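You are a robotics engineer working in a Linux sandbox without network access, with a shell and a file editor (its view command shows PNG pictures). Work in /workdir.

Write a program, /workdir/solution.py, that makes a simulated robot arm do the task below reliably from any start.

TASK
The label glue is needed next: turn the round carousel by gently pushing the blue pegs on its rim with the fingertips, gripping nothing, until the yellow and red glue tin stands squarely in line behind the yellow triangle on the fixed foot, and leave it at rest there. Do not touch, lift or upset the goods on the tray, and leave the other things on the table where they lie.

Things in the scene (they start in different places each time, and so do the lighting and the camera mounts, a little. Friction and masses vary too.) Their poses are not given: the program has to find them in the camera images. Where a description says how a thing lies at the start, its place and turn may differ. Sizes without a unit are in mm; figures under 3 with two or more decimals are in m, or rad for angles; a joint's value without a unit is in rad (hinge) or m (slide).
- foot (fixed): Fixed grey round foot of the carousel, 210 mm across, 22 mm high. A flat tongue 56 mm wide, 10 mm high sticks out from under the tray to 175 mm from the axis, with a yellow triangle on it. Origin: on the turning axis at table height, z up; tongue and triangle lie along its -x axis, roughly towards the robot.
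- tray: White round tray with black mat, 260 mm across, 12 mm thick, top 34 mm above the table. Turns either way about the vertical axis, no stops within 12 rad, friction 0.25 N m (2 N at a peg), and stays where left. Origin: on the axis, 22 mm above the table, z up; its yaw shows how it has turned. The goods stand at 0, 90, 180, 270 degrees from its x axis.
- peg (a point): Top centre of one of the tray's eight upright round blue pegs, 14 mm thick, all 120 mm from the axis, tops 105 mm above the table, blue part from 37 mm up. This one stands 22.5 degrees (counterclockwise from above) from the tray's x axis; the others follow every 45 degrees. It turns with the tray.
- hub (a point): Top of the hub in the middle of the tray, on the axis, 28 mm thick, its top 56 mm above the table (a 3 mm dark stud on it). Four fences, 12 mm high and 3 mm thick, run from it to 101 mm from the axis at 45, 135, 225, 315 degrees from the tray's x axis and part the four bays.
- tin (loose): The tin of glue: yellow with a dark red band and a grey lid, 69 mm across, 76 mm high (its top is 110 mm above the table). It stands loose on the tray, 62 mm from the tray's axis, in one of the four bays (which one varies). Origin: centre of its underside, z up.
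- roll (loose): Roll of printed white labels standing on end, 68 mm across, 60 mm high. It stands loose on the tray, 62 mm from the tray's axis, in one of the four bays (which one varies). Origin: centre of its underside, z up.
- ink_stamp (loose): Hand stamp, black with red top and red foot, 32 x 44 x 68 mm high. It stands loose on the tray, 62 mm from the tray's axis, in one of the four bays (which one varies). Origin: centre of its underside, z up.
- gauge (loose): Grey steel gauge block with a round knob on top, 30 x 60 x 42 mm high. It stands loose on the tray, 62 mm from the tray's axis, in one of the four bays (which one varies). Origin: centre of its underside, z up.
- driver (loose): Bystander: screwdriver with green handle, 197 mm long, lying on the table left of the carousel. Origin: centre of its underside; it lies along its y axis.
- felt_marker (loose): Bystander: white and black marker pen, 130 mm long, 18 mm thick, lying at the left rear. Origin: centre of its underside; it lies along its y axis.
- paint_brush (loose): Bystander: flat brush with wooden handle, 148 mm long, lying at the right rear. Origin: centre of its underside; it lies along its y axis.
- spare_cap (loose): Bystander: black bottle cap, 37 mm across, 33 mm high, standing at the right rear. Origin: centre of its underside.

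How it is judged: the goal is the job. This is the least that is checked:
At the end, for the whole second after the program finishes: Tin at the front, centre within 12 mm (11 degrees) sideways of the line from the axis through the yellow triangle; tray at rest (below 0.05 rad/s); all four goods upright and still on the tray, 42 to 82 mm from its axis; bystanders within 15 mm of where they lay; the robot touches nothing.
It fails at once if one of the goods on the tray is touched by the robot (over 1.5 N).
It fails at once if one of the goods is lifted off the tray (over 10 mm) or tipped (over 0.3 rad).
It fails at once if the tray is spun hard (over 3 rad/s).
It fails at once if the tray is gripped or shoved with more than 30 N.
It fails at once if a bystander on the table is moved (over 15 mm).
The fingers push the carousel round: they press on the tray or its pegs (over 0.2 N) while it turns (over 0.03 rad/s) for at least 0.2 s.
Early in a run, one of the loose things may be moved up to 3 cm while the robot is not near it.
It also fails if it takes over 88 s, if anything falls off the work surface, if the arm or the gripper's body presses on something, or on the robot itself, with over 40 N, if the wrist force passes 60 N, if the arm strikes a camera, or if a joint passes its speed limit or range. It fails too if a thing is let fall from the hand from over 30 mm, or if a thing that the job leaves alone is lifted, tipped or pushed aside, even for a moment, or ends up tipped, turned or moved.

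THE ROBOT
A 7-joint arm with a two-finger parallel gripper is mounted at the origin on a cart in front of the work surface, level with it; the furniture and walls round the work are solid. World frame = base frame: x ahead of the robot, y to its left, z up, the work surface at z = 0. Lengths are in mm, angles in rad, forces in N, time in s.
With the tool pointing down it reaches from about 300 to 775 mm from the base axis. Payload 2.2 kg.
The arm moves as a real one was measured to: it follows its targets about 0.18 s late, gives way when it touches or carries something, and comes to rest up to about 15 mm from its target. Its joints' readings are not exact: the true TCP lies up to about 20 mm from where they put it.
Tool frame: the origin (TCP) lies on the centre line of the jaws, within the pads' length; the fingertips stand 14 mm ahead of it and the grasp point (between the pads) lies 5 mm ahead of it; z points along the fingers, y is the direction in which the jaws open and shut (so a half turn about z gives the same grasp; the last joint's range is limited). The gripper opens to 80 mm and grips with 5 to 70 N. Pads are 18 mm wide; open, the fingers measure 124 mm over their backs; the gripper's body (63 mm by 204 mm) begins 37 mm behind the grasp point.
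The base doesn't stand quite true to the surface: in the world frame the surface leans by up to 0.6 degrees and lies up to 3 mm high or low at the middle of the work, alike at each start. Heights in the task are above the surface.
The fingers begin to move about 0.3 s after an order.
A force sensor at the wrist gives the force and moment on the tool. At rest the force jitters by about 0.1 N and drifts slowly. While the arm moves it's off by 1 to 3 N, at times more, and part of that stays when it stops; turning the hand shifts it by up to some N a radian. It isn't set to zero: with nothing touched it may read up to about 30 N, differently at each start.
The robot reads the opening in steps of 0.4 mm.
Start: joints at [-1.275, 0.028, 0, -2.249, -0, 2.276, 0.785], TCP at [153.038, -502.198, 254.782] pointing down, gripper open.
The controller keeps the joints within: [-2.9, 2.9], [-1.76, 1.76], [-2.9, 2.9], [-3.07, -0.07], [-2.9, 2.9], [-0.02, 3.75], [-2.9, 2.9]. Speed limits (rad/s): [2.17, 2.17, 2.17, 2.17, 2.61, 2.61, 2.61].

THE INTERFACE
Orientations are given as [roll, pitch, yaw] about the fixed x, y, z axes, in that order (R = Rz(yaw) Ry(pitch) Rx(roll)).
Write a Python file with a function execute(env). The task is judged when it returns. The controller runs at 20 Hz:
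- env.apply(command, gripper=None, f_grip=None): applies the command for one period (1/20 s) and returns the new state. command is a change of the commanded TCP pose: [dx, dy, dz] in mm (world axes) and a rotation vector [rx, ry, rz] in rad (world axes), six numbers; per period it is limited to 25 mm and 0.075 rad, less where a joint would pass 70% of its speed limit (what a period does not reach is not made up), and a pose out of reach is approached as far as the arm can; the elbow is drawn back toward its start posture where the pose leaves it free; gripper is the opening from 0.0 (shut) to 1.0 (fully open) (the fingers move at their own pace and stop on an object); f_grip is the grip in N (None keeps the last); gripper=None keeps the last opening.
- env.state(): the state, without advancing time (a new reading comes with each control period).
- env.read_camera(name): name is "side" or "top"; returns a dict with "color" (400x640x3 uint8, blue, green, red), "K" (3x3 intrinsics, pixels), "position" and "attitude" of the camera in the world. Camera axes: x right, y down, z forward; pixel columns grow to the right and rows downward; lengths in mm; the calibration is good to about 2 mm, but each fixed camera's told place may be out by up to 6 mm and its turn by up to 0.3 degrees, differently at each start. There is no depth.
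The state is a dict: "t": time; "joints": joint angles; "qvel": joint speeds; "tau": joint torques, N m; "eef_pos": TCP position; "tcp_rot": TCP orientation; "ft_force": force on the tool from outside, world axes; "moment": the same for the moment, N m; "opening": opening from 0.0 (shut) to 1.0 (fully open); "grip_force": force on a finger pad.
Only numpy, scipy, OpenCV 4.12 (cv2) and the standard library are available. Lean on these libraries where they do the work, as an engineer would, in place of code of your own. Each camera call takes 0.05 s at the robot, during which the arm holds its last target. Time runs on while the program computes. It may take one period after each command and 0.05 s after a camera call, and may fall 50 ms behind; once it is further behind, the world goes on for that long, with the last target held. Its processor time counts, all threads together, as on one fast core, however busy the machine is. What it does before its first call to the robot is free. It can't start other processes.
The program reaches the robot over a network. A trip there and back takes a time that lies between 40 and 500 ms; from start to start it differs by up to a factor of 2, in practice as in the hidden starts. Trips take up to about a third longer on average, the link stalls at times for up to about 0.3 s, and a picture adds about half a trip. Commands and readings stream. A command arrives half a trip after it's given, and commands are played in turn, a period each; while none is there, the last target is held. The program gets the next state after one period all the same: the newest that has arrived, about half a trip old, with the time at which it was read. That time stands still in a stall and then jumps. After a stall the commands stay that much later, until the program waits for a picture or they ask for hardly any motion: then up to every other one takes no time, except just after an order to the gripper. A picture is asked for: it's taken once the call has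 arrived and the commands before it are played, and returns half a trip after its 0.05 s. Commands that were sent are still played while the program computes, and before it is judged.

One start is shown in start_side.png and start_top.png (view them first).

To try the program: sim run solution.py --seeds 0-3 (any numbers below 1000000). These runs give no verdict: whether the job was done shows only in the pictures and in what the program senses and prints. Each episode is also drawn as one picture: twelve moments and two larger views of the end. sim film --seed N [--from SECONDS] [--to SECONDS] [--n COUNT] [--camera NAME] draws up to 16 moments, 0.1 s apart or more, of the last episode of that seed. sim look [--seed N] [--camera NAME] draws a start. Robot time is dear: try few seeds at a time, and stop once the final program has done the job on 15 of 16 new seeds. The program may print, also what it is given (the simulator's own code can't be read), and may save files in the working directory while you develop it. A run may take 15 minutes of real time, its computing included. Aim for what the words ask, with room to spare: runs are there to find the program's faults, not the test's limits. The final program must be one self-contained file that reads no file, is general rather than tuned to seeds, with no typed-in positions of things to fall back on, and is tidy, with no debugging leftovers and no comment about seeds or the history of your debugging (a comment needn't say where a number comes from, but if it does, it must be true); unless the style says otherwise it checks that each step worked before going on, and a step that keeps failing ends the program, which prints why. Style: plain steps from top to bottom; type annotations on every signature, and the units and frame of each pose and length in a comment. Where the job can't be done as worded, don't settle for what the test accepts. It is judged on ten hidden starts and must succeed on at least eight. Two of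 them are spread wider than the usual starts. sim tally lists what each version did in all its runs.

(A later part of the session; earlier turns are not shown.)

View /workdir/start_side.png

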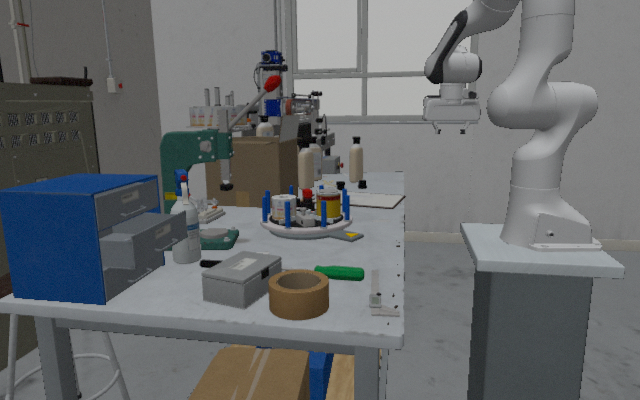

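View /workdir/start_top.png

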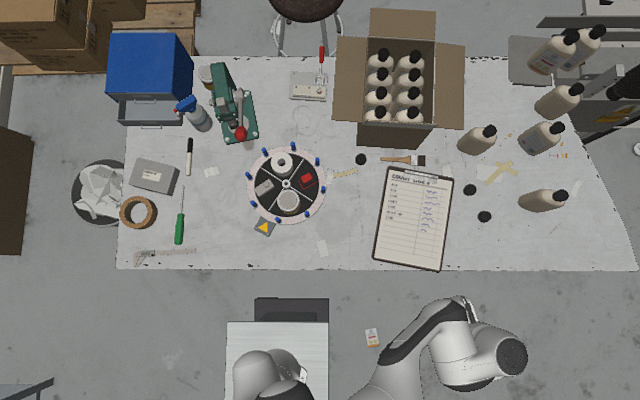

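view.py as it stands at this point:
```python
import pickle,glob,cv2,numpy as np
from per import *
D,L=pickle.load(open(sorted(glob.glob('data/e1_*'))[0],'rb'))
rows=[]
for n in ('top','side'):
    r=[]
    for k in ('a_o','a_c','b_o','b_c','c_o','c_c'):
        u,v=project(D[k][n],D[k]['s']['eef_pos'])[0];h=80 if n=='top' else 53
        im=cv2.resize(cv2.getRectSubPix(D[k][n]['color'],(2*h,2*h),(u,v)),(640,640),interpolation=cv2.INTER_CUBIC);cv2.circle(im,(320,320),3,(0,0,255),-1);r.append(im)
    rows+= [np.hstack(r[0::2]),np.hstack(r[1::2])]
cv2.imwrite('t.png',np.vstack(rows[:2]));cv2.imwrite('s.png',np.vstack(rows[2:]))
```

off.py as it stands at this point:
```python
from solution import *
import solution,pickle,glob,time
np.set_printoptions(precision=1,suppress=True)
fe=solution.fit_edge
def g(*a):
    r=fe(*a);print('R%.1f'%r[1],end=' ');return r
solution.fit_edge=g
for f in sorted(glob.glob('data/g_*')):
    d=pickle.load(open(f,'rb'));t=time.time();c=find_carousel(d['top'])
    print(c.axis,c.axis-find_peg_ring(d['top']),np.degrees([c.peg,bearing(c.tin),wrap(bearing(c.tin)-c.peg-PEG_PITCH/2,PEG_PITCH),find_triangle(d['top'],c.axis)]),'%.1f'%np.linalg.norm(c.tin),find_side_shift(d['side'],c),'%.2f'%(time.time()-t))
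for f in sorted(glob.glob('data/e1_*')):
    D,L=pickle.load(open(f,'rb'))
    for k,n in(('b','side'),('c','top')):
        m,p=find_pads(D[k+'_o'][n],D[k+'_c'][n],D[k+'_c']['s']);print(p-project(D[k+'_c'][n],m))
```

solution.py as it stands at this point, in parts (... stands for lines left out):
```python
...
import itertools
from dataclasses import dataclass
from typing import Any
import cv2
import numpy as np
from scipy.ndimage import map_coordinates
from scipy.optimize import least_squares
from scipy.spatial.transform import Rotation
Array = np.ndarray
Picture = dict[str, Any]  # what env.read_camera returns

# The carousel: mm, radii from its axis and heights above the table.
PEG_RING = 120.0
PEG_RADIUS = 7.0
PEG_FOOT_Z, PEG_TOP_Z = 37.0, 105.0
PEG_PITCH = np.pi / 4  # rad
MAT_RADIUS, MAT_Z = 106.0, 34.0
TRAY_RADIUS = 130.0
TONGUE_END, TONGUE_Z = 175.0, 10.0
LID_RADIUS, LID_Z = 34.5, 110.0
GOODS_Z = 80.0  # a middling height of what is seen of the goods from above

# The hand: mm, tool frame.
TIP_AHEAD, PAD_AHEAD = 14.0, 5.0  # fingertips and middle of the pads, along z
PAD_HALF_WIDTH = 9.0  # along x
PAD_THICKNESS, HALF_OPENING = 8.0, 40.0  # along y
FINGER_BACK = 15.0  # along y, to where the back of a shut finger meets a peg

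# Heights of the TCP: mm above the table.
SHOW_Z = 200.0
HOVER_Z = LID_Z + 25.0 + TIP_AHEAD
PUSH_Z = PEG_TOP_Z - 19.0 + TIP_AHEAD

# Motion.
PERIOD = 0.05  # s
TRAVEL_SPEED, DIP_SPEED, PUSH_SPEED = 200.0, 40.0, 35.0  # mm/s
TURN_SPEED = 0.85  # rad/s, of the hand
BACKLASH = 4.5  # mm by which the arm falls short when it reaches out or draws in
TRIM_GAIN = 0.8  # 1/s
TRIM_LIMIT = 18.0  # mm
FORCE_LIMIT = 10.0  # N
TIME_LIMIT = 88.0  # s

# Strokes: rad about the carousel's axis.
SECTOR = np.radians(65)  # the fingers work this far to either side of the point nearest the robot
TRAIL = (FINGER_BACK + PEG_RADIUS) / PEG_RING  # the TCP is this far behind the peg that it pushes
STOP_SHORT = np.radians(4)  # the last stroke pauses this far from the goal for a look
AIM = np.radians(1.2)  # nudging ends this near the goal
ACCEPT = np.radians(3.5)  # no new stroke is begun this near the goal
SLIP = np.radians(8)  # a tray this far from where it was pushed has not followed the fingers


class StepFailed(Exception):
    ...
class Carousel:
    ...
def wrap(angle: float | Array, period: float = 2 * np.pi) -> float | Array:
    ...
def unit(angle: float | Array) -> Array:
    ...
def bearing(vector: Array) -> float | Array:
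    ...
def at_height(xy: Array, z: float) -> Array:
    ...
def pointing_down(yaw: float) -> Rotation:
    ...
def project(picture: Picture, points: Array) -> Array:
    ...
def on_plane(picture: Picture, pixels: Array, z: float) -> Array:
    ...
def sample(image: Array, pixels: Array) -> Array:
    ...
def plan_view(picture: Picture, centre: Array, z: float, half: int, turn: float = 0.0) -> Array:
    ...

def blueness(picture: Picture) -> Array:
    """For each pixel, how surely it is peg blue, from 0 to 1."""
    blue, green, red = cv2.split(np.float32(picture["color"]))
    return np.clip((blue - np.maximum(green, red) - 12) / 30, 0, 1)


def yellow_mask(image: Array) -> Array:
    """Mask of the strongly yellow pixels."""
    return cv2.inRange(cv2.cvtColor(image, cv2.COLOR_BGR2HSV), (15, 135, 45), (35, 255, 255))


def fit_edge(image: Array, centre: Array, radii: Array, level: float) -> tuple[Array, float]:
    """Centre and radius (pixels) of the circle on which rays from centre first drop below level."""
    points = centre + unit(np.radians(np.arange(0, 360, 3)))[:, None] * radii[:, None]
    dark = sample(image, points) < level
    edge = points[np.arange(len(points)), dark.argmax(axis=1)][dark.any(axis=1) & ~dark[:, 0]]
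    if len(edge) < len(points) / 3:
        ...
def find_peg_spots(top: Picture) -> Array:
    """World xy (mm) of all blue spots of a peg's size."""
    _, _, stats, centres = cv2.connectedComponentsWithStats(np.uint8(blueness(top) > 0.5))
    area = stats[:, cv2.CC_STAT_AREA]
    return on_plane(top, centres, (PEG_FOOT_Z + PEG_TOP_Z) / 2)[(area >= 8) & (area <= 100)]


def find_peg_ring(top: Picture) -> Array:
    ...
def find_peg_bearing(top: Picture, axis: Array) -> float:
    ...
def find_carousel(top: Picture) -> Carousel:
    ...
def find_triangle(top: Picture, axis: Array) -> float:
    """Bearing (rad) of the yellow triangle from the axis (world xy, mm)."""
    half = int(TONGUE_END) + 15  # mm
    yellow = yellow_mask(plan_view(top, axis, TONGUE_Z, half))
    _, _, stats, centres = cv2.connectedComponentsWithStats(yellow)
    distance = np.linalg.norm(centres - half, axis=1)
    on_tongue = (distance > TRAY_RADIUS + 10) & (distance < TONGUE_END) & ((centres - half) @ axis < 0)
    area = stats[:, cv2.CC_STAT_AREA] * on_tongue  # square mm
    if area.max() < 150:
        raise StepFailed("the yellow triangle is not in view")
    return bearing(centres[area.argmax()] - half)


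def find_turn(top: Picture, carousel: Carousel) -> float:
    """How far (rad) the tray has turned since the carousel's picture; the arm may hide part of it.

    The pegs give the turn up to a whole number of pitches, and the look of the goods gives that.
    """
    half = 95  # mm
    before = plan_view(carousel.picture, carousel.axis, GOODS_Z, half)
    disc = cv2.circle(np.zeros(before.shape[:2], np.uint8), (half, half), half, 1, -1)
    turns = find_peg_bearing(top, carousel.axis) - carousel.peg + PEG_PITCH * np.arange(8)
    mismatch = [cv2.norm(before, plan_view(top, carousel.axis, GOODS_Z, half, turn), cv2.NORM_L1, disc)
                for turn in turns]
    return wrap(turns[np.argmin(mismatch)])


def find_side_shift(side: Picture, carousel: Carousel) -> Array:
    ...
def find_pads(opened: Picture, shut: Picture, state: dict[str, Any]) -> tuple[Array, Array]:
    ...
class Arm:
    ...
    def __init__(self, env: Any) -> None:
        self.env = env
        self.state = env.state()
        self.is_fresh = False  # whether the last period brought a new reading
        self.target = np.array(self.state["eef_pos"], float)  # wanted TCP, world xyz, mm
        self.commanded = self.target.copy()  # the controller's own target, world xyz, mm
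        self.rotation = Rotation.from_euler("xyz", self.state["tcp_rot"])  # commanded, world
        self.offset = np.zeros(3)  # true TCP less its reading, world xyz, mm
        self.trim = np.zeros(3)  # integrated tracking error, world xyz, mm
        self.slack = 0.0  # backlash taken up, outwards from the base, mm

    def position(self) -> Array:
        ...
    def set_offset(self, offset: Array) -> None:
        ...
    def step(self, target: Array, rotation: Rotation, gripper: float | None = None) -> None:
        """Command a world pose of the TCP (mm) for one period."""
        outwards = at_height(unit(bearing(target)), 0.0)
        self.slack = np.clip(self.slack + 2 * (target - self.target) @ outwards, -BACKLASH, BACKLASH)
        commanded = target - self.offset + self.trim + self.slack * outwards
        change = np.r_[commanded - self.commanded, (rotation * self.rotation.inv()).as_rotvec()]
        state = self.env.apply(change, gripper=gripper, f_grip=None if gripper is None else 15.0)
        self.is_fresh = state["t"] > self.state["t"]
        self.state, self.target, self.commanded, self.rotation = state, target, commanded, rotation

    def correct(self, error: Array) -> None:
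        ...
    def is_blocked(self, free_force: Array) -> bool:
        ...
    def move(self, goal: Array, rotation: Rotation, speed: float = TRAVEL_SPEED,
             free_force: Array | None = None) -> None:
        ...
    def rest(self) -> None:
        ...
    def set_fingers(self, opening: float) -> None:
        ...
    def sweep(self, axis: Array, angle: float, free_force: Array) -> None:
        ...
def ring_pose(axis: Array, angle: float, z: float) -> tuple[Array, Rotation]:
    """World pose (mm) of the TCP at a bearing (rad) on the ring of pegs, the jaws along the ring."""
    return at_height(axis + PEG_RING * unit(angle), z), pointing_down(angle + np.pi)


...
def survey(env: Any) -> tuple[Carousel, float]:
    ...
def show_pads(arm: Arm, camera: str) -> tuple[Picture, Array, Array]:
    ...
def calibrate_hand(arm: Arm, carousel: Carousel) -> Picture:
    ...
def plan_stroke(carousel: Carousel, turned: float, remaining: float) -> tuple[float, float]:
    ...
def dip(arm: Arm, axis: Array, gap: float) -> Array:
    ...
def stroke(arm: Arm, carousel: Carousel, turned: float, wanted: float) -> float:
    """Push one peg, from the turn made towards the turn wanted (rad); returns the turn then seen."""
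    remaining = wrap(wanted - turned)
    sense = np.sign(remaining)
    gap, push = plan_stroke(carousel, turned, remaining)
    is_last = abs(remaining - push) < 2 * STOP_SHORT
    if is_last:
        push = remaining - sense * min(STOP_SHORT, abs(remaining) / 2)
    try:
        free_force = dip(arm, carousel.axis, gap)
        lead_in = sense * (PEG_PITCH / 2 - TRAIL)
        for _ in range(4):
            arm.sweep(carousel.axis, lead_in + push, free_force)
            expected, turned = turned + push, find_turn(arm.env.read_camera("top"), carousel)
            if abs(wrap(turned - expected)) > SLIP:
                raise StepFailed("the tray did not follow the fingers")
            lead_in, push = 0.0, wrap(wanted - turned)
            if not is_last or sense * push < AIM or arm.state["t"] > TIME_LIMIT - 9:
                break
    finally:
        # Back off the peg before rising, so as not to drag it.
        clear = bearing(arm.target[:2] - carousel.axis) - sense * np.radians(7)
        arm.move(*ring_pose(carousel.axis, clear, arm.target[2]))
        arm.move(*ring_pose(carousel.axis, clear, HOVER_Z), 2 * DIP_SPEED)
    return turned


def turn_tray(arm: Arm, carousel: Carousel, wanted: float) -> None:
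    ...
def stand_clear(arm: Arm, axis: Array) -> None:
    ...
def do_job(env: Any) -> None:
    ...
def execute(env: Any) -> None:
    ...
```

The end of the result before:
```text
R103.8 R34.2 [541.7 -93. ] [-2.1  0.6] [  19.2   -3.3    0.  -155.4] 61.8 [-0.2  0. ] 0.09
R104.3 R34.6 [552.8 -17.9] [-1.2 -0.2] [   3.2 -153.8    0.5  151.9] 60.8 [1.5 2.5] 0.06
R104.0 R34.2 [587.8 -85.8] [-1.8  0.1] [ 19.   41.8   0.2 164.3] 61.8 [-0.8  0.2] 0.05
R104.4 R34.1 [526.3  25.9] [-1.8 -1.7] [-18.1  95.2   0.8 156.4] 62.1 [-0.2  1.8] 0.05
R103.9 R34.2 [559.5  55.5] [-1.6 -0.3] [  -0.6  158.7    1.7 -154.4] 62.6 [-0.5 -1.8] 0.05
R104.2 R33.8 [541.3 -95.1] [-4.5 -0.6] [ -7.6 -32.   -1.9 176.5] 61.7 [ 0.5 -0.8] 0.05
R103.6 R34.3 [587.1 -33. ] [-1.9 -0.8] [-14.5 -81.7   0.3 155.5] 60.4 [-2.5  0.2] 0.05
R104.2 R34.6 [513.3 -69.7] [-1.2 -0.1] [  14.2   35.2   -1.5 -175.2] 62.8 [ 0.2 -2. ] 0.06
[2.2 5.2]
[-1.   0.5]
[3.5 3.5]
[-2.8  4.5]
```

```bash
cd /workdir; sed -i 's/^MAT_RADIUS, MAT_Z = 106.0/MAT_RADIUS, MAT_Z = 104.0/; s|on_plane(top, centres, (PEG_FOOT_Z + PEG_TOP_Z) / 2)|on_plane(top, centres, PEG_SPOT_Z)|; s/^PEG_PITCH = /PEG_SPOT_Z = 78.0  # middle of the blue that a peg shows from above\nPEG_PITCH = /' solution.py; cat solution.py hook.py > dev.py; sim run dev.py --seeds 0-1
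```

```text
seed 0: ran (36.18 s, 0.05 s of it while the program computed)
  peaks (forces smoothed over 0.04 s; joint_speed as a share of its limit): {'wrist_N': 4.53, 'joint_speed': 0.67}
  printed:
      0.0 find_carousel (array([552.8, -17.9]), 'tin -153.8 r 60.8')
      0.0 find_triangle 151.9
      6.2 find_pads [1.8 5.5]
      6.2 find_side_shift [1.5 2.5]
      10.1 find_pads [-2.5  1.5]
      10.1 calibrate_hand [-1.5  8.2 -7. ]
      10.1 find_carousel (array([552.8, -17.8]), 'tin -153.7 r 60.8')
      10.6 plan_stroke [-17.4 -35.6 -54.3]
      19.3 sweep -47.6 dr -0.1..5.1 dz 0.1..1.1 F 3.9 lag 3.2
      19.3 find_turn -32.0
      21.0 plan_stroke [ 40.5 -22.3 -22.3]
      28.4 sweep -30.3 dr 1.2..4.0 dz -3.2..6.3 F 4.8 lag 2.1
      28.4 find_turn -48.5
      30.5 sweep -5.8 dr -0.2..1.6 dz -3.0..-2.6 F 2.9 lag 2.4
      30.5 find_turn -53.7
      34.3 find_carousel (array([552.7, -17.8]), 'tin 152.4 r 60.5')
      34.3 find_triangle 151.9
    Done: the tin stands 0.5 degrees from the line.
    key 437.38
seed 1: ran (34.28 s, 0.06 s of it while the program computed)
  peaks (forces smoothed over 0.04 s; joint_speed as a share of its limit): {'wrist_N': 3.98, 'joint_speed': 0.64}
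  printed:
      0.0 find_carousel (array([559.6,  55.5]), 'tin 158.7 r 62.6')
      0.0 find_triangle -154.4
      6.3 find_pads [2.8 2.5]
      6.3 find_side_shift [-0.5 -1.8]
      10.2 find_pads [-4.2  5. ]
      10.2 calibrate_hand [-9.6 14.  -8.4]
      10.2 find_carousel (array([559.6,  55.4]), 'tin 158.7 r 62.6')
      10.7 plan_stroke [16.5 36.5 47. ]
      18.6 sweep 48.5 dr -1.8..5.4 dz -0.2..1.2 F 4.8 lag 4.2
      18.6 find_turn 32.3
      20.3 plan_stroke [-41.1  14.6  14.6]
      27.0 sweep 22.6 dr -0.2..5.4 dz -2.9..6.1 F 6.5 lag 2.8
      27.0 find_turn 42.7
      28.8 sweep 4.3 dr -0.2..0.1 dz -2.9..-2.8 F 3.6 lag 3.1
      28.8 find_turn 46.6
      32.4 find_carousel (array([559.6,  55.4]), 'tin -154.5 r 63.5')
      32.4 find_triangle -154.4
    Done: the tin stands 0.2 degrees from the line.
    key 447.82
seed 0 drawn, picture: /workdir/pics/film_12_0.png
seed 1 drawn, picture: /workdir/pics/film_12_1.png
2 run
```

View /workdir/pics/film_12_1.png

```bash
cd /workdir; cat > view.py <<'E'
from solution import *
import pickle,sys
np.set_printoptions(precision=1,suppress=True,linewidth=150)
rows=[]
for k in sys.argv[1:]:
    G=pickle.load(open('data/r_%s.pkl'%k,'rb'));P=G['pics'];r=[]
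    for o,s in((1,2),(4,3)):
        m,px=find_pads(P[o][1],P[s][1],P[s][2])
        for i in(o,s):
            im=cv2.resize(cv2.getRectSubPix(P[i][1]['color'],(80,60),tuple(px)),(480,360),interpolation=cv2.INTER_CUBIC);cv2.circle(im,(240,180),3,(0,0,255),-1);r.append(im)
    rows.append(np.hstack(r))
cv2.imwrite('t.png',np.vstack(rows))
E
python3 view.py 437.38 447.82
cat > tr.py <<'E'
from solution import *
import pickle,sys
np.set_printoptions(precision=1,suppress=True,linewidth=150)
G=pickle.load(open('data/r_%s.pkl'%sys.argv[1],'rb'))
_,_,ax,_,ff=G['calls'][0]
for s,t,p,tr,sl in G['steps'][G['calls'][0][0]-55:G['calls'][-1][1]+40:6]:
    a=bearing(p[:2]-ax);F=s['ft_force']-ff
    print('%.1f cmd a%.1f z%.0f | a%.1f dr %.1f z %.1f'%(s['t'],np.degrees(wrap(bearing(t[:2]-ax)-np.pi)),t[2],np.degrees(wrap(a-np.pi)),np.linalg.norm(p[:2]-ax)-120,p[2]),tr,'%.1f'%sl,'Frtz',np.array([F[:2]@unit(a),F[:2]@unit(a+np.pi/2),F[2]]))
E
python3 tr.py 447.82
```

View /workdir/t.png

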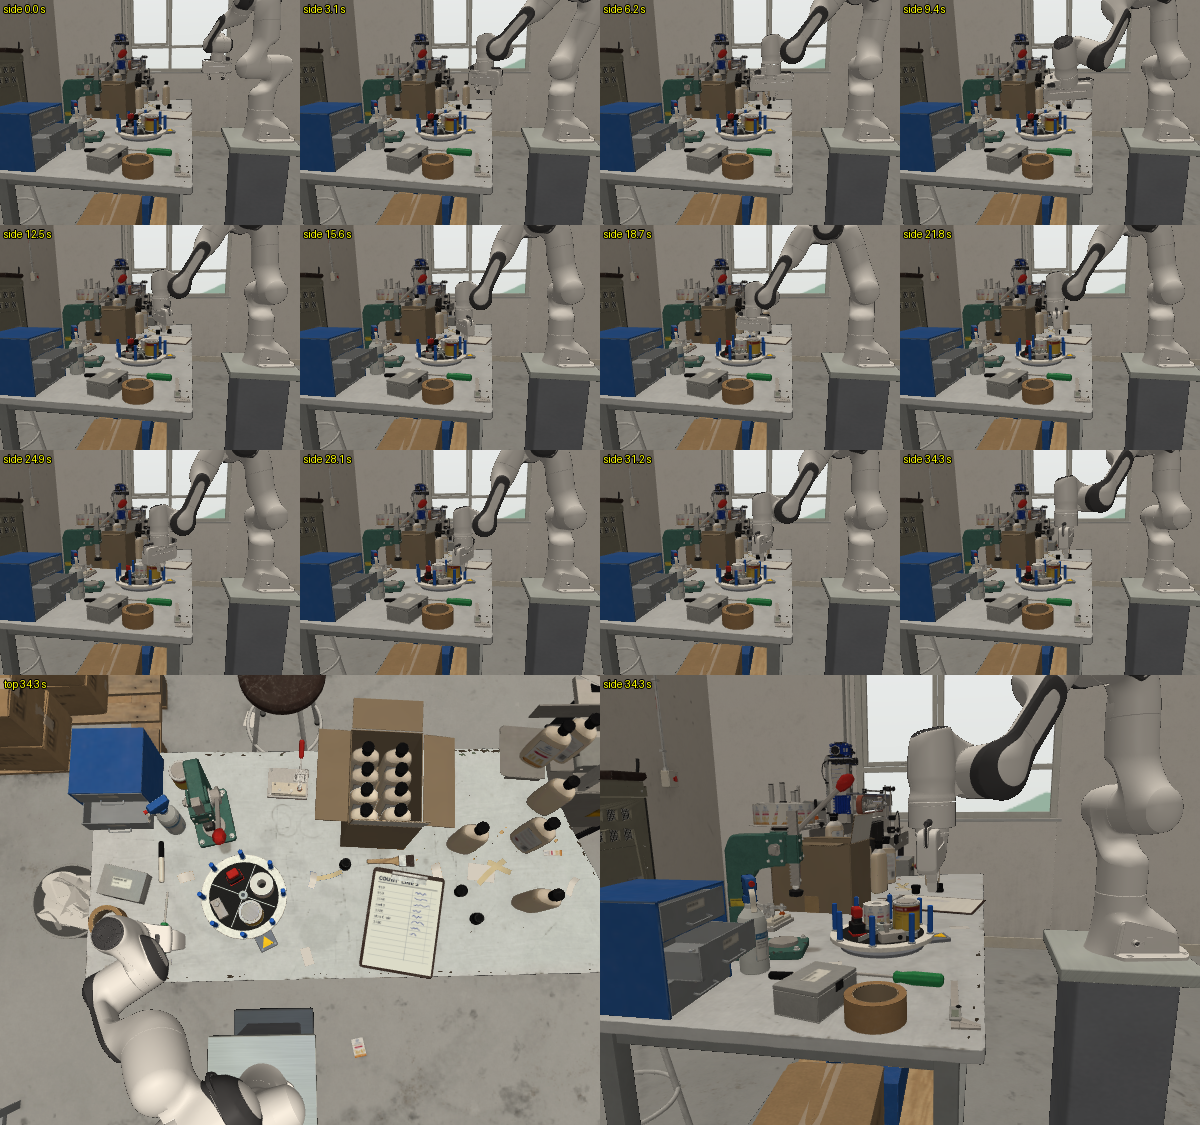

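```text
12.1 cmd a16.5 z152 | a-9.1 dr -1.3 z 160.3 [0. 0. 0.] 4.5 Frtz [-0.  -0.8 -2.7]
12.4 cmd a22.2 z149 | a12.2 dr -10.9 z 154.1 [0. 0. 0.] 4.5 Frtz [ 0.7  0.9 -0.4]
12.7 cmd a22.2 z149 | a23.9 dr -7.0 z 151.4 [0. 0. 0.] 4.5 Frtz [0.8 0.4 0.5]
13.0 cmd a22.2 z149 | a24.4 dr -6.4 z 150.8 [-7.7  1.9 -1.8] 4.5 Frtz [0.1 0.1 0.1]
13.3 cmd a22.2 z140 | a24.0 dr -6.4 z 150.4 [-7.7  1.9 -1.8] 4.5 Frtz [-0.7  0.2  0.6]
13.6 cmd a22.2 z123 | a21.8 dr -0.9 z 143.7 [-7.7  1.9 -1.8] 4.5 Frtz [ 0.9  0.1 -0.1]
13.9 cmd a22.2 z107 | a21.5 dr 0.8 z 132.5 [-7.7  1.9 -1.8] 4.5 Frtz [0.2 0.8 0.2]
14.2 cmd a22.2 z100 | a21.3 dr 1.0 z 114.3 [-7.7  1.9 -1.8] 4.5 Frtz [-0.9  0.9  0.7]
14.5 cmd a22.2 z100 | a21.2 dr 1.5 z 101.7 [-7.7  1.9 -1.8] 4.5 Frtz [ 0.6 -0.4 -0.7]
14.8 cmd a22.2 z100 | a21.2 dr 1.5 z 99.8 [-7.7  1.9 -1.8] 4.5 Frtz [ 0.  -0.  -0.1]
15.1 cmd a24.0 z100 | a21.2 dr 1.5 z 99.8 [-7.4  2.  -1.8] 4.5 Frtz [0.2 0.1 0.1]
15.4 cmd a28.6 z100 | a21.3 dr 1.6 z 99.8 [-7.   2.2 -1.8] 4.5 Frtz [0.2 0.4 0.1]
15.7 cmd a33.7 z100 | a23.4 dr 3.3 z 99.8 [-6.6  2.4 -1.7] 4.5 Frtz [ 0.6 -0.7 -0.3]
16.0 cmd a38.8 z100 | a28.0 dr 5.3 z 100.8 [-5.6  2.8 -1.7] 4.5 Frtz [0.8 0.1 0.1]
16.3 cmd a43.9 z100 | a32.7 dr 3.5 z 101.2 [-4.6  3.4 -2. ] 4.5 Frtz [-0.2 -1.  -0.3]
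16.6 cmd a49.0 z100 | a36.4 dr 3.3 z 100.5 [-4.   3.8 -2.2] 4.5 Frtz [ 2.5 -2.8  0.9]
16.9 cmd a54.1 z100 | a41.3 dr 2.6 z 100.3 [-3.4  4.3 -2.3] 4.5 Frtz [ 2.7 -2.8  0.7]
17.2 cmd a59.2 z100 | a46.3 dr 0.9 z 100.0 [-3.1  4.6 -2.3] 4.5 Frtz [ 1.8 -2.8  0.7]
17.5 cmd a64.3 z100 | a51.7 dr -0.4 z 99.9 [-3.   4.6 -2.3] 4.5 Frtz [ 2.3 -2.4  0.4]
17.8 cmd a68.9 z100 | a56.8 dr -1.1 z 99.9 [-3.1  4.5 -2.3] 4.5 Frtz [ 2.9 -3.5  0.8]
18.1 cmd a70.7 z100 | a62.1 dr -1.6 z 99.9 [-3.3  4.2 -2.3] 4.5 Frtz [ 1.7 -3.1  1.4]
18.4 cmd a70.7 z100 | a65.7 dr -1.8 z 99.9 [-3.3  4.2 -2.3] 4.5 Frtz [ 2.4 -2.9  0.9]
19.1 cmd a70.5 z100 | a66.5 dr -1.9 z 99.9 [-3.3  4.2 -2.3] 3.9 Frtz [ 2.6 -3.   1. ]
19.4 cmd a66.3 z100 | a66.5 dr -1.9 z 99.9 [-3.3  4.2 -2.3] -4.5 Frtz [ 2.6 -2.9  1. ]
19.7 cmd a63.7 z101 | a66.0 dr -1.6 z 99.1 [-3.3  4.2 -2.3] -4.5 Frtz [ 1.2 -2.   0.4]
20.0 cmd a63.7 z127 | a62.8 dr -1.6 z 94.8 [-3.3  4.2 -2.3] -4.5 Frtz [ 0.7 -1.6  0. ]
20.3 cmd a63.7 z149 | a63.6 dr -3.3 z 104.3 [-3.3  4.2 -2.3] -4.5 Frtz [-0.  -1.2 -1. ]
20.6 cmd a60.1 z149 | a64.2 dr -3.2 z 136.1 [-3.3  4.2 -2.3] -4.5 Frtz [ 1.5 -1.   0.5]
20.9 cmd a48.6 z149 | a62.2 dr -5.8 z 144.0 [-3.3  4.2 -2.3] -4.5 Frtz [ 2.5 -0.7 -0.2]
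21.2 cmd a26.2 z149 | a53.8 dr -21.1 z 141.0 [-3.3  4.2 -2.3] -4.5 Frtz [ 0.7 -1.1 -1.4]
21.5 cmd a-2.5 z149 | a35.9 dr -38.3 z 141.7 [-3.3  4.2 -2.3] -4.5 Frtz [ 0.2  0.3 -0.7]
21.8 cmd a-23.0 z149 | a5.4 dr -42.7 z 142.1 [-3.3  4.2 -2.3] -4.5 Frtz [0.1 0.2 0.5]
22.1 cmd a-33.0 z149 | a-17.9 dr -29.1 z 142.0 [-3.3  4.2 -2.3] -4.5 Frtz [-1.   0.7 -0.3]
22.4 cmd a-35.5 z149 | a-30.8 dr -10.2 z 142.0 [-3.3  4.2 -2.3] -4.3 Frtz [-0.8  1.1 -0. ]
22.7 cmd a-35.5 z149 | a-35.8 dr 1.1 z 142.0 [-3.3  4.2 -2.3] -4.3 Frtz [-1.6  1.2  0.4]
23.0 cmd a-35.5 z148 | a-36.1 dr 1.8 z 142.0 [-2.7  2.1  4.8] -4.3 Frtz [-1.3  1.   0.2]
23.3 cmd a-35.5 z137 | a-36.2 dr 1.5 z 142.9 [-2.7  2.1  4.8] -4.3 Frtz [-0.7  1.1  0.3]
23.6 cmd a-35.5 z120 | a-36.0 dr 2.0 z 144.7 [-2.7  2.1  4.8] -4.3 Frtz [-1.   1.1  0.3]
23.9 cmd a-35.5 z105 | a-34.6 dr 4.7 z 136.0 [-2.7  2.1  4.8] -4.3 Frtz [-0.7  0.9 -0.1]
24.2 cmd a-35.5 z100 | a-34.3 dr 5.2 z 118.4 [-2.7  2.1  4.8] -4.3 Frtz [-0.9  1.3  0.8]
24.5 cmd a-35.5 z100 | a-34.1 dr 5.3 z 106.9 [-2.7  2.1  4.8] -4.3 Frtz [-1.3  0.8 -0.5]
24.8 cmd a-35.4 z100 | a-34.1 dr 5.2 z 106.1 [-2.5  2.   4.5] -4.5 Frtz [-1.1  0.9 -0.1]
25.1 cmd a-33.1 z100 | a-34.1 dr 5.2 z 106.1 [-1.5  1.3  3.1] -4.5 Frtz [-1.3  0.9  0.1]
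25.4 cmd a-28.3 z100 | a-34.0 dr 4.9 z 106.0 [-0.5  0.6  1.6] -4.5 Frtz [-0.8  1.1  0.1]
25.7 cmd a-23.3 z100 | a-31.6 dr 5.1 z 103.1 [ 0.6 -0.1  0.4] -4.5 Frtz [-1.2  0.6 -0.2]
26.0 cmd a-18.3 z100 | a-26.8 dr 2.3 z 99.4 [ 1.4 -0.6  0. ] -4.5 Frtz [-0.5  1.2  0. ]
26.3 cmd a-14.1 z100 | a-23.8 dr 0.9 z 97.5 [ 1.7 -0.7  0.4] -4.5 Frtz [ 1.4 -1.1  2.3]
26.6 cmd a-12.8 z100 | a-18.9 dr 0.0 z 97.1 [ 1.9 -0.8  0.9] -4.5 Frtz [ 1.9 -1.   1.5]
26.9 cmd a-12.8 z100 | a-15.8 dr -0.2 z 97.1 [ 1.9 -0.8  0.9] -4.5 Frtz [ 1.7 -0.8  1.5]
27.6 cmd a-12.5 z100 | a-15.7 dr -0.1 z 97.1 [ 1.8 -0.8  1.3] -4.5 Frtz [ 1.5 -0.7  1.2]
27.9 cmd a-10.5 z100 | a-15.6 dr -0.1 z 97.1 [ 1.8 -0.8  2. ] -4.5 Frtz [ 1.3 -1.   0.8]
28.2 cmd a-8.7 z100 | a-14.8 dr 0.1 z 97.1 [ 1.8 -0.8  2.7] -4.5 Frtz [ 1.6 -1.3  0.8]
28.5 cmd a-8.5 z100 | a-12.4 dr -0.1 z 97.2 [ 1.8 -0.8  2.9] -4.5 Frtz [ 0.9 -0.8  0.7]
28.8 cmd a-8.5 z100 | a-11.6 dr -0.2 z 97.2 [ 1.8 -0.8  2.9] -4.5 Frtz [ 0.9 -1.  -0. ]
29.5 cmd a-12.0 z100 | a-11.6 dr -0.1 z 97.2 [ 1.8 -0.8  2.9] 1.0 Frtz [ 1.  -1.3 -0.2]
29.8 cmd a-15.5 z100 | a-11.6 dr -0.2 z 97.3 [ 1.8 -0.8  2.9] 4.5 Frtz [ 1.4 -1.1 -0.4]
30.1 cmd a-15.5 z122 | a-13.3 dr -2.9 z 99.5 [ 1.8 -0.8  2.9] 4.5 Frtz [-0.1  0.7 -0.2]
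30.4 cmd a-15.5 z148 | a-15.1 dr -5.5 z 104.3 [ 1.8 -0.8  2.9] 4.5 Frtz [-0.4  0.1 -0.7]
30.7 cmd a-26.6 z156 | a-15.6 dr -8.6 z 134.2 [ 1.8 -0.8  2.9] 4.5 Frtz [-0.2  1.2  0.1]
31.0 cmd a-45.9 z176 | a-18.9 dr -4.8 z 149.3 [ 1.8 -0.8  2.9] 4.5 Frtz [-2.2  2.9 -0.3]
```

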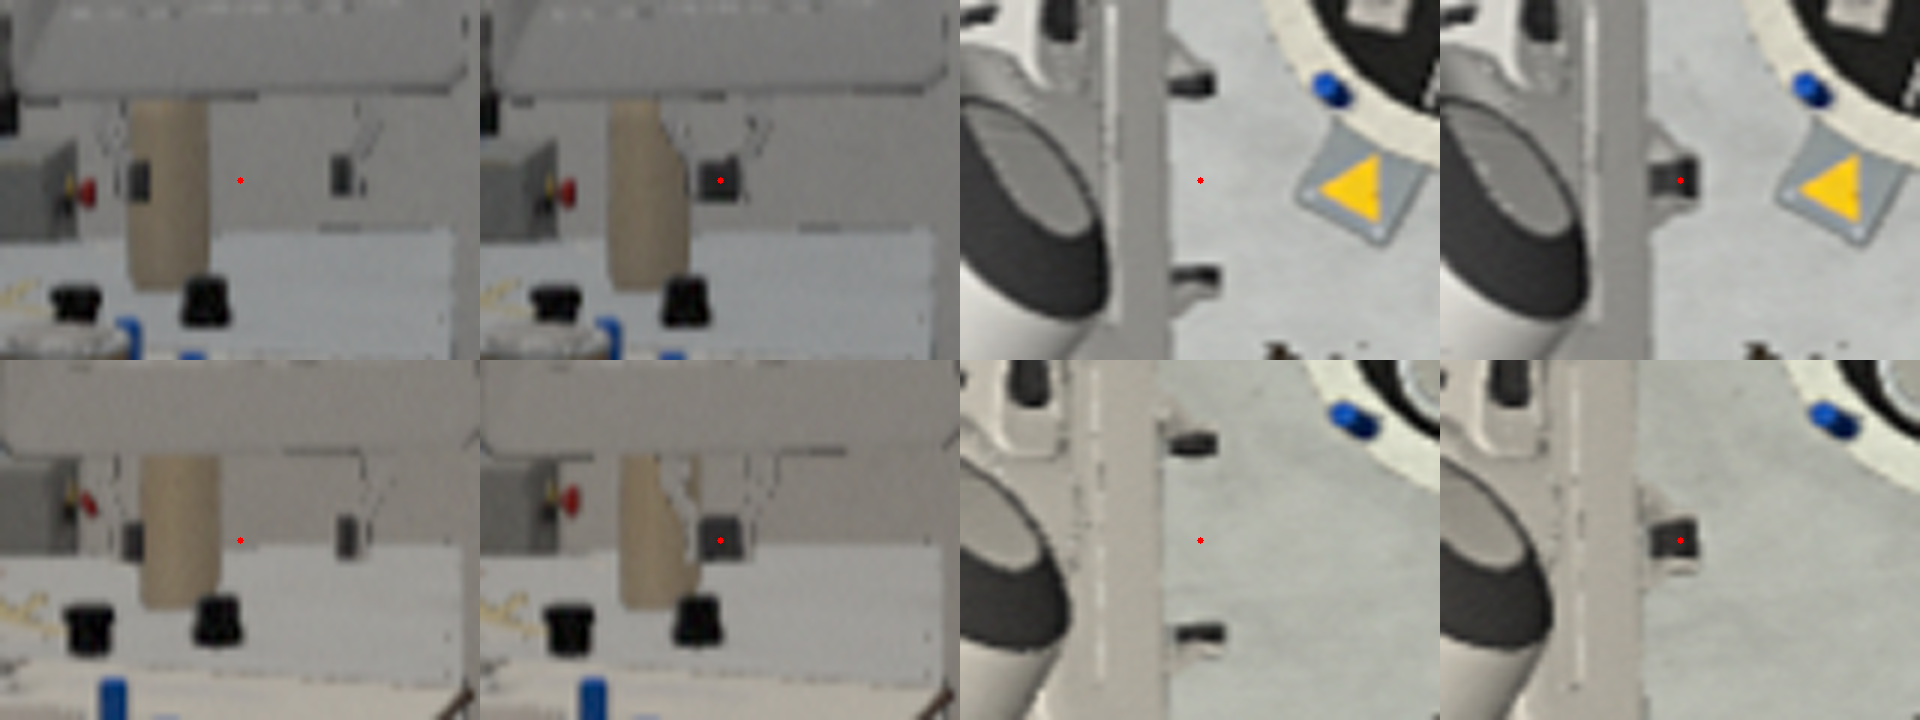

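```bash
cd /workdir; cat > ed.py <<'E'
s=open('solution.py').read()
def r(a,b):
    global s
    assert s.count(a)==1,a
    s=s.replace(a,b)
r("BACKLASH = 4.5  # mm by which the arm falls short when it reaches out or draws in\n","")
r("        self.slack = 0.0  # backlash taken up, outwards from the base, mm\n","")
r("""        outwards = at_height(unit(bearing(target)), 0.0)
        self.slack = np.clip(self.slack + 2 * (target - self.target) @ outwards, -BACKLASH, BACKLASH)
""","")
r(" + self.slack * outwards","")
r("LID_Z + 25.0 +","LID_Z + 35.0 +")
r("200.0, 40.0, 35.0","200.0, 40.0, 30.0")
r("STOP_SHORT = np.radians(4)","PATH_RADIUS = PEG_RING * np.cos(TRAIL)  # mm; centres that peg on the back of the finger\nBACK_OFF = np.radians(11)  # the fingers draw back this far before they rise\nSTOP_SHORT = np.radians(3)")
r("axis + PEG_RING * unit(angle), z)","axis + PATH_RADIUS * unit(angle), z)")
r("sense * np.radians(7)","sense * BACK_OFF")
r("clear, arm.target[2]))","clear, arm.target[2]), PUSH_SPEED)")
r('''def yellow_mask(image: Array) -> Array:
    """Mask of the strongly yellow pixels."""
    return cv2.inRange(cv2.cvtColor(image, cv2.COLOR_BGR2HSV), (15, 135, 45), (35, 255, 255))


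''','')
a=s.index("    half = int(TONGUE_END) + 15");b=s.index("def find_turn")
s=s[:a]+'''    half = int(TONGUE_END)  # mm
    blue, green, red = cv2.split(np.float32(plan_view(top, axis, TONGUE_Z, half)))
    places = np.stack(np.meshgrid(*[np.arange(-half, half + 1)] * 2), axis=-1)  # from the axis, mm
    distance = np.linalg.norm(places, axis=-1)
    in_front = (distance > TRAY_RADIUS) & (distance < TONGUE_END) & (places @ axis < 0)
    yellowness = (np.minimum(green, red) - blue) * in_front
    if yellowness.max() > 50:
        _, _, stats, centres = cv2.connectedComponentsWithStats(np.uint8(yellowness > 0.6 * yellowness.max()))
        largest = 1 + stats[1:, cv2.CC_STAT_AREA].argmax()
        if 150 < stats[largest, cv2.CC_STAT_AREA] < 1000:  # square mm
            return bearing(centres[largest] - half)
    raise StepFailed("the yellow triangle is not in view")


'''+s[b:]
r("""        lead_in = sense * (PEG_PITCH / 2 - TRAIL)
""","""        lead_in = sense * (PEG_PITCH / 2 - TRAIL)
        unturned = gap + lead_in - turned  # bearing of the pushing TCP, less the tray's turn
""")
r("""            expected, turned = turned + push, find_turn(arm.env.read_camera("top"), carousel)
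            if abs(wrap(turned - expected)) > SLIP:""","""            turned = find_turn(arm.env.read_camera("top"), carousel)
            if abs(wrap(bearing(arm.position()[:2] - carousel.axis) - unturned - turned)) > SLIP:""")
open('solution.py','w').write(s)
E
python3 ed.py; sed -i 's/s.slack/0/' hook.py
cat > off.py <<'E'
from solution import *
import pickle,glob
np.set_printoptions(precision=2,suppress=True,linewidth=170)
rng=np.random.default_rng(0)
for f in sorted(glob.glob('data/g_*')):
    d=pickle.load(open(f,'rb'));top=d['top'];c=find_carousel(top);t=find_triangle(top,c.axis);sh=find_side_shift(d['side'],c)
    lo,hi=np.percentile(plan_view(top,c.axis,34,140)[...,0],[8,85]);lid=plan_view(top,c.axis+c.tin,110,20)[...,0]
    E=[];F=[]
    for i in range(25):
        g=rng.uniform(.6,1.35)*rng.uniform(.92,1.08,3);o=rng.uniform(0,25)
        m=lambda p:dict(p,color=np.uint8(np.clip(p['color']*g+o+rng.normal(0,2,p['color'].shape),0,255)))
        try:
            p=m(top);k=find_carousel(p);E.append([np.linalg.norm(k.axis-c.axis),*np.degrees(abs(np.array([wrap(bearing(k.tin)-bearing(c.tin)),wrap(k.peg-c.peg,PEG_PITCH),wrap(find_triangle(p,k.axis)-t)]))),abs(find_side_shift(m(d['side']),k)-sh).max()])
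        except StepFailed as e:F.append((str(e)[:22],g))
    print('%.1f'%np.degrees(t),(np.percentile(lid,[1,50])-lo)/(hi-lo),np.max(E,0),F)
E
python3 off.py
python3 - <<'E'
from solution import *
import pickle
d=pickle.load(open('/workdir/data/g_0447.820.pkl','rb'))
cv2.imwrite('/workdir/t.png',np.hstack([cv2.resize(d['top']['color'][40:260,150:370],None,fx=4,fy=4),cv2.resize(d['side']['color'][50:270,150:370],None,fx=4,fy=4)]))
E
```

View /workdir/t.png

```text
-155.4 [0.71 0.74] [0.06 0.06 0.33 0.05 0.25] [('too little of the edge', array([1.34, 1.2 , 1.22]))]
152.0 [0.81 0.91] [0.06 0.05 0.28 0.1  0.25] []
164.4 [0.7  0.75] [0.06 0.04 0.23 0.05 0.25] []
156.4 [0.66 0.73] [0.07 0.04 0.2  0.09 0.25] []
-154.4 [0.71 0.75] [0.07 0.05 0.3  0.11 0.25] [('too little of the edge', array([0.59, 0.64, 0.63]))]
176.5 [0.63 0.67] [0.05 0.07 0.34 0.06 0.25] []
155.6 [0.72 0.75] [0.07 0.06 0.29 0.06 0.25] []
-175.2 [0.78 0.85] [0.06 0.04 0.18 0.05 0.  ] [('too little of the edge', array([1.33, 1.2 , 1.17]))]
```

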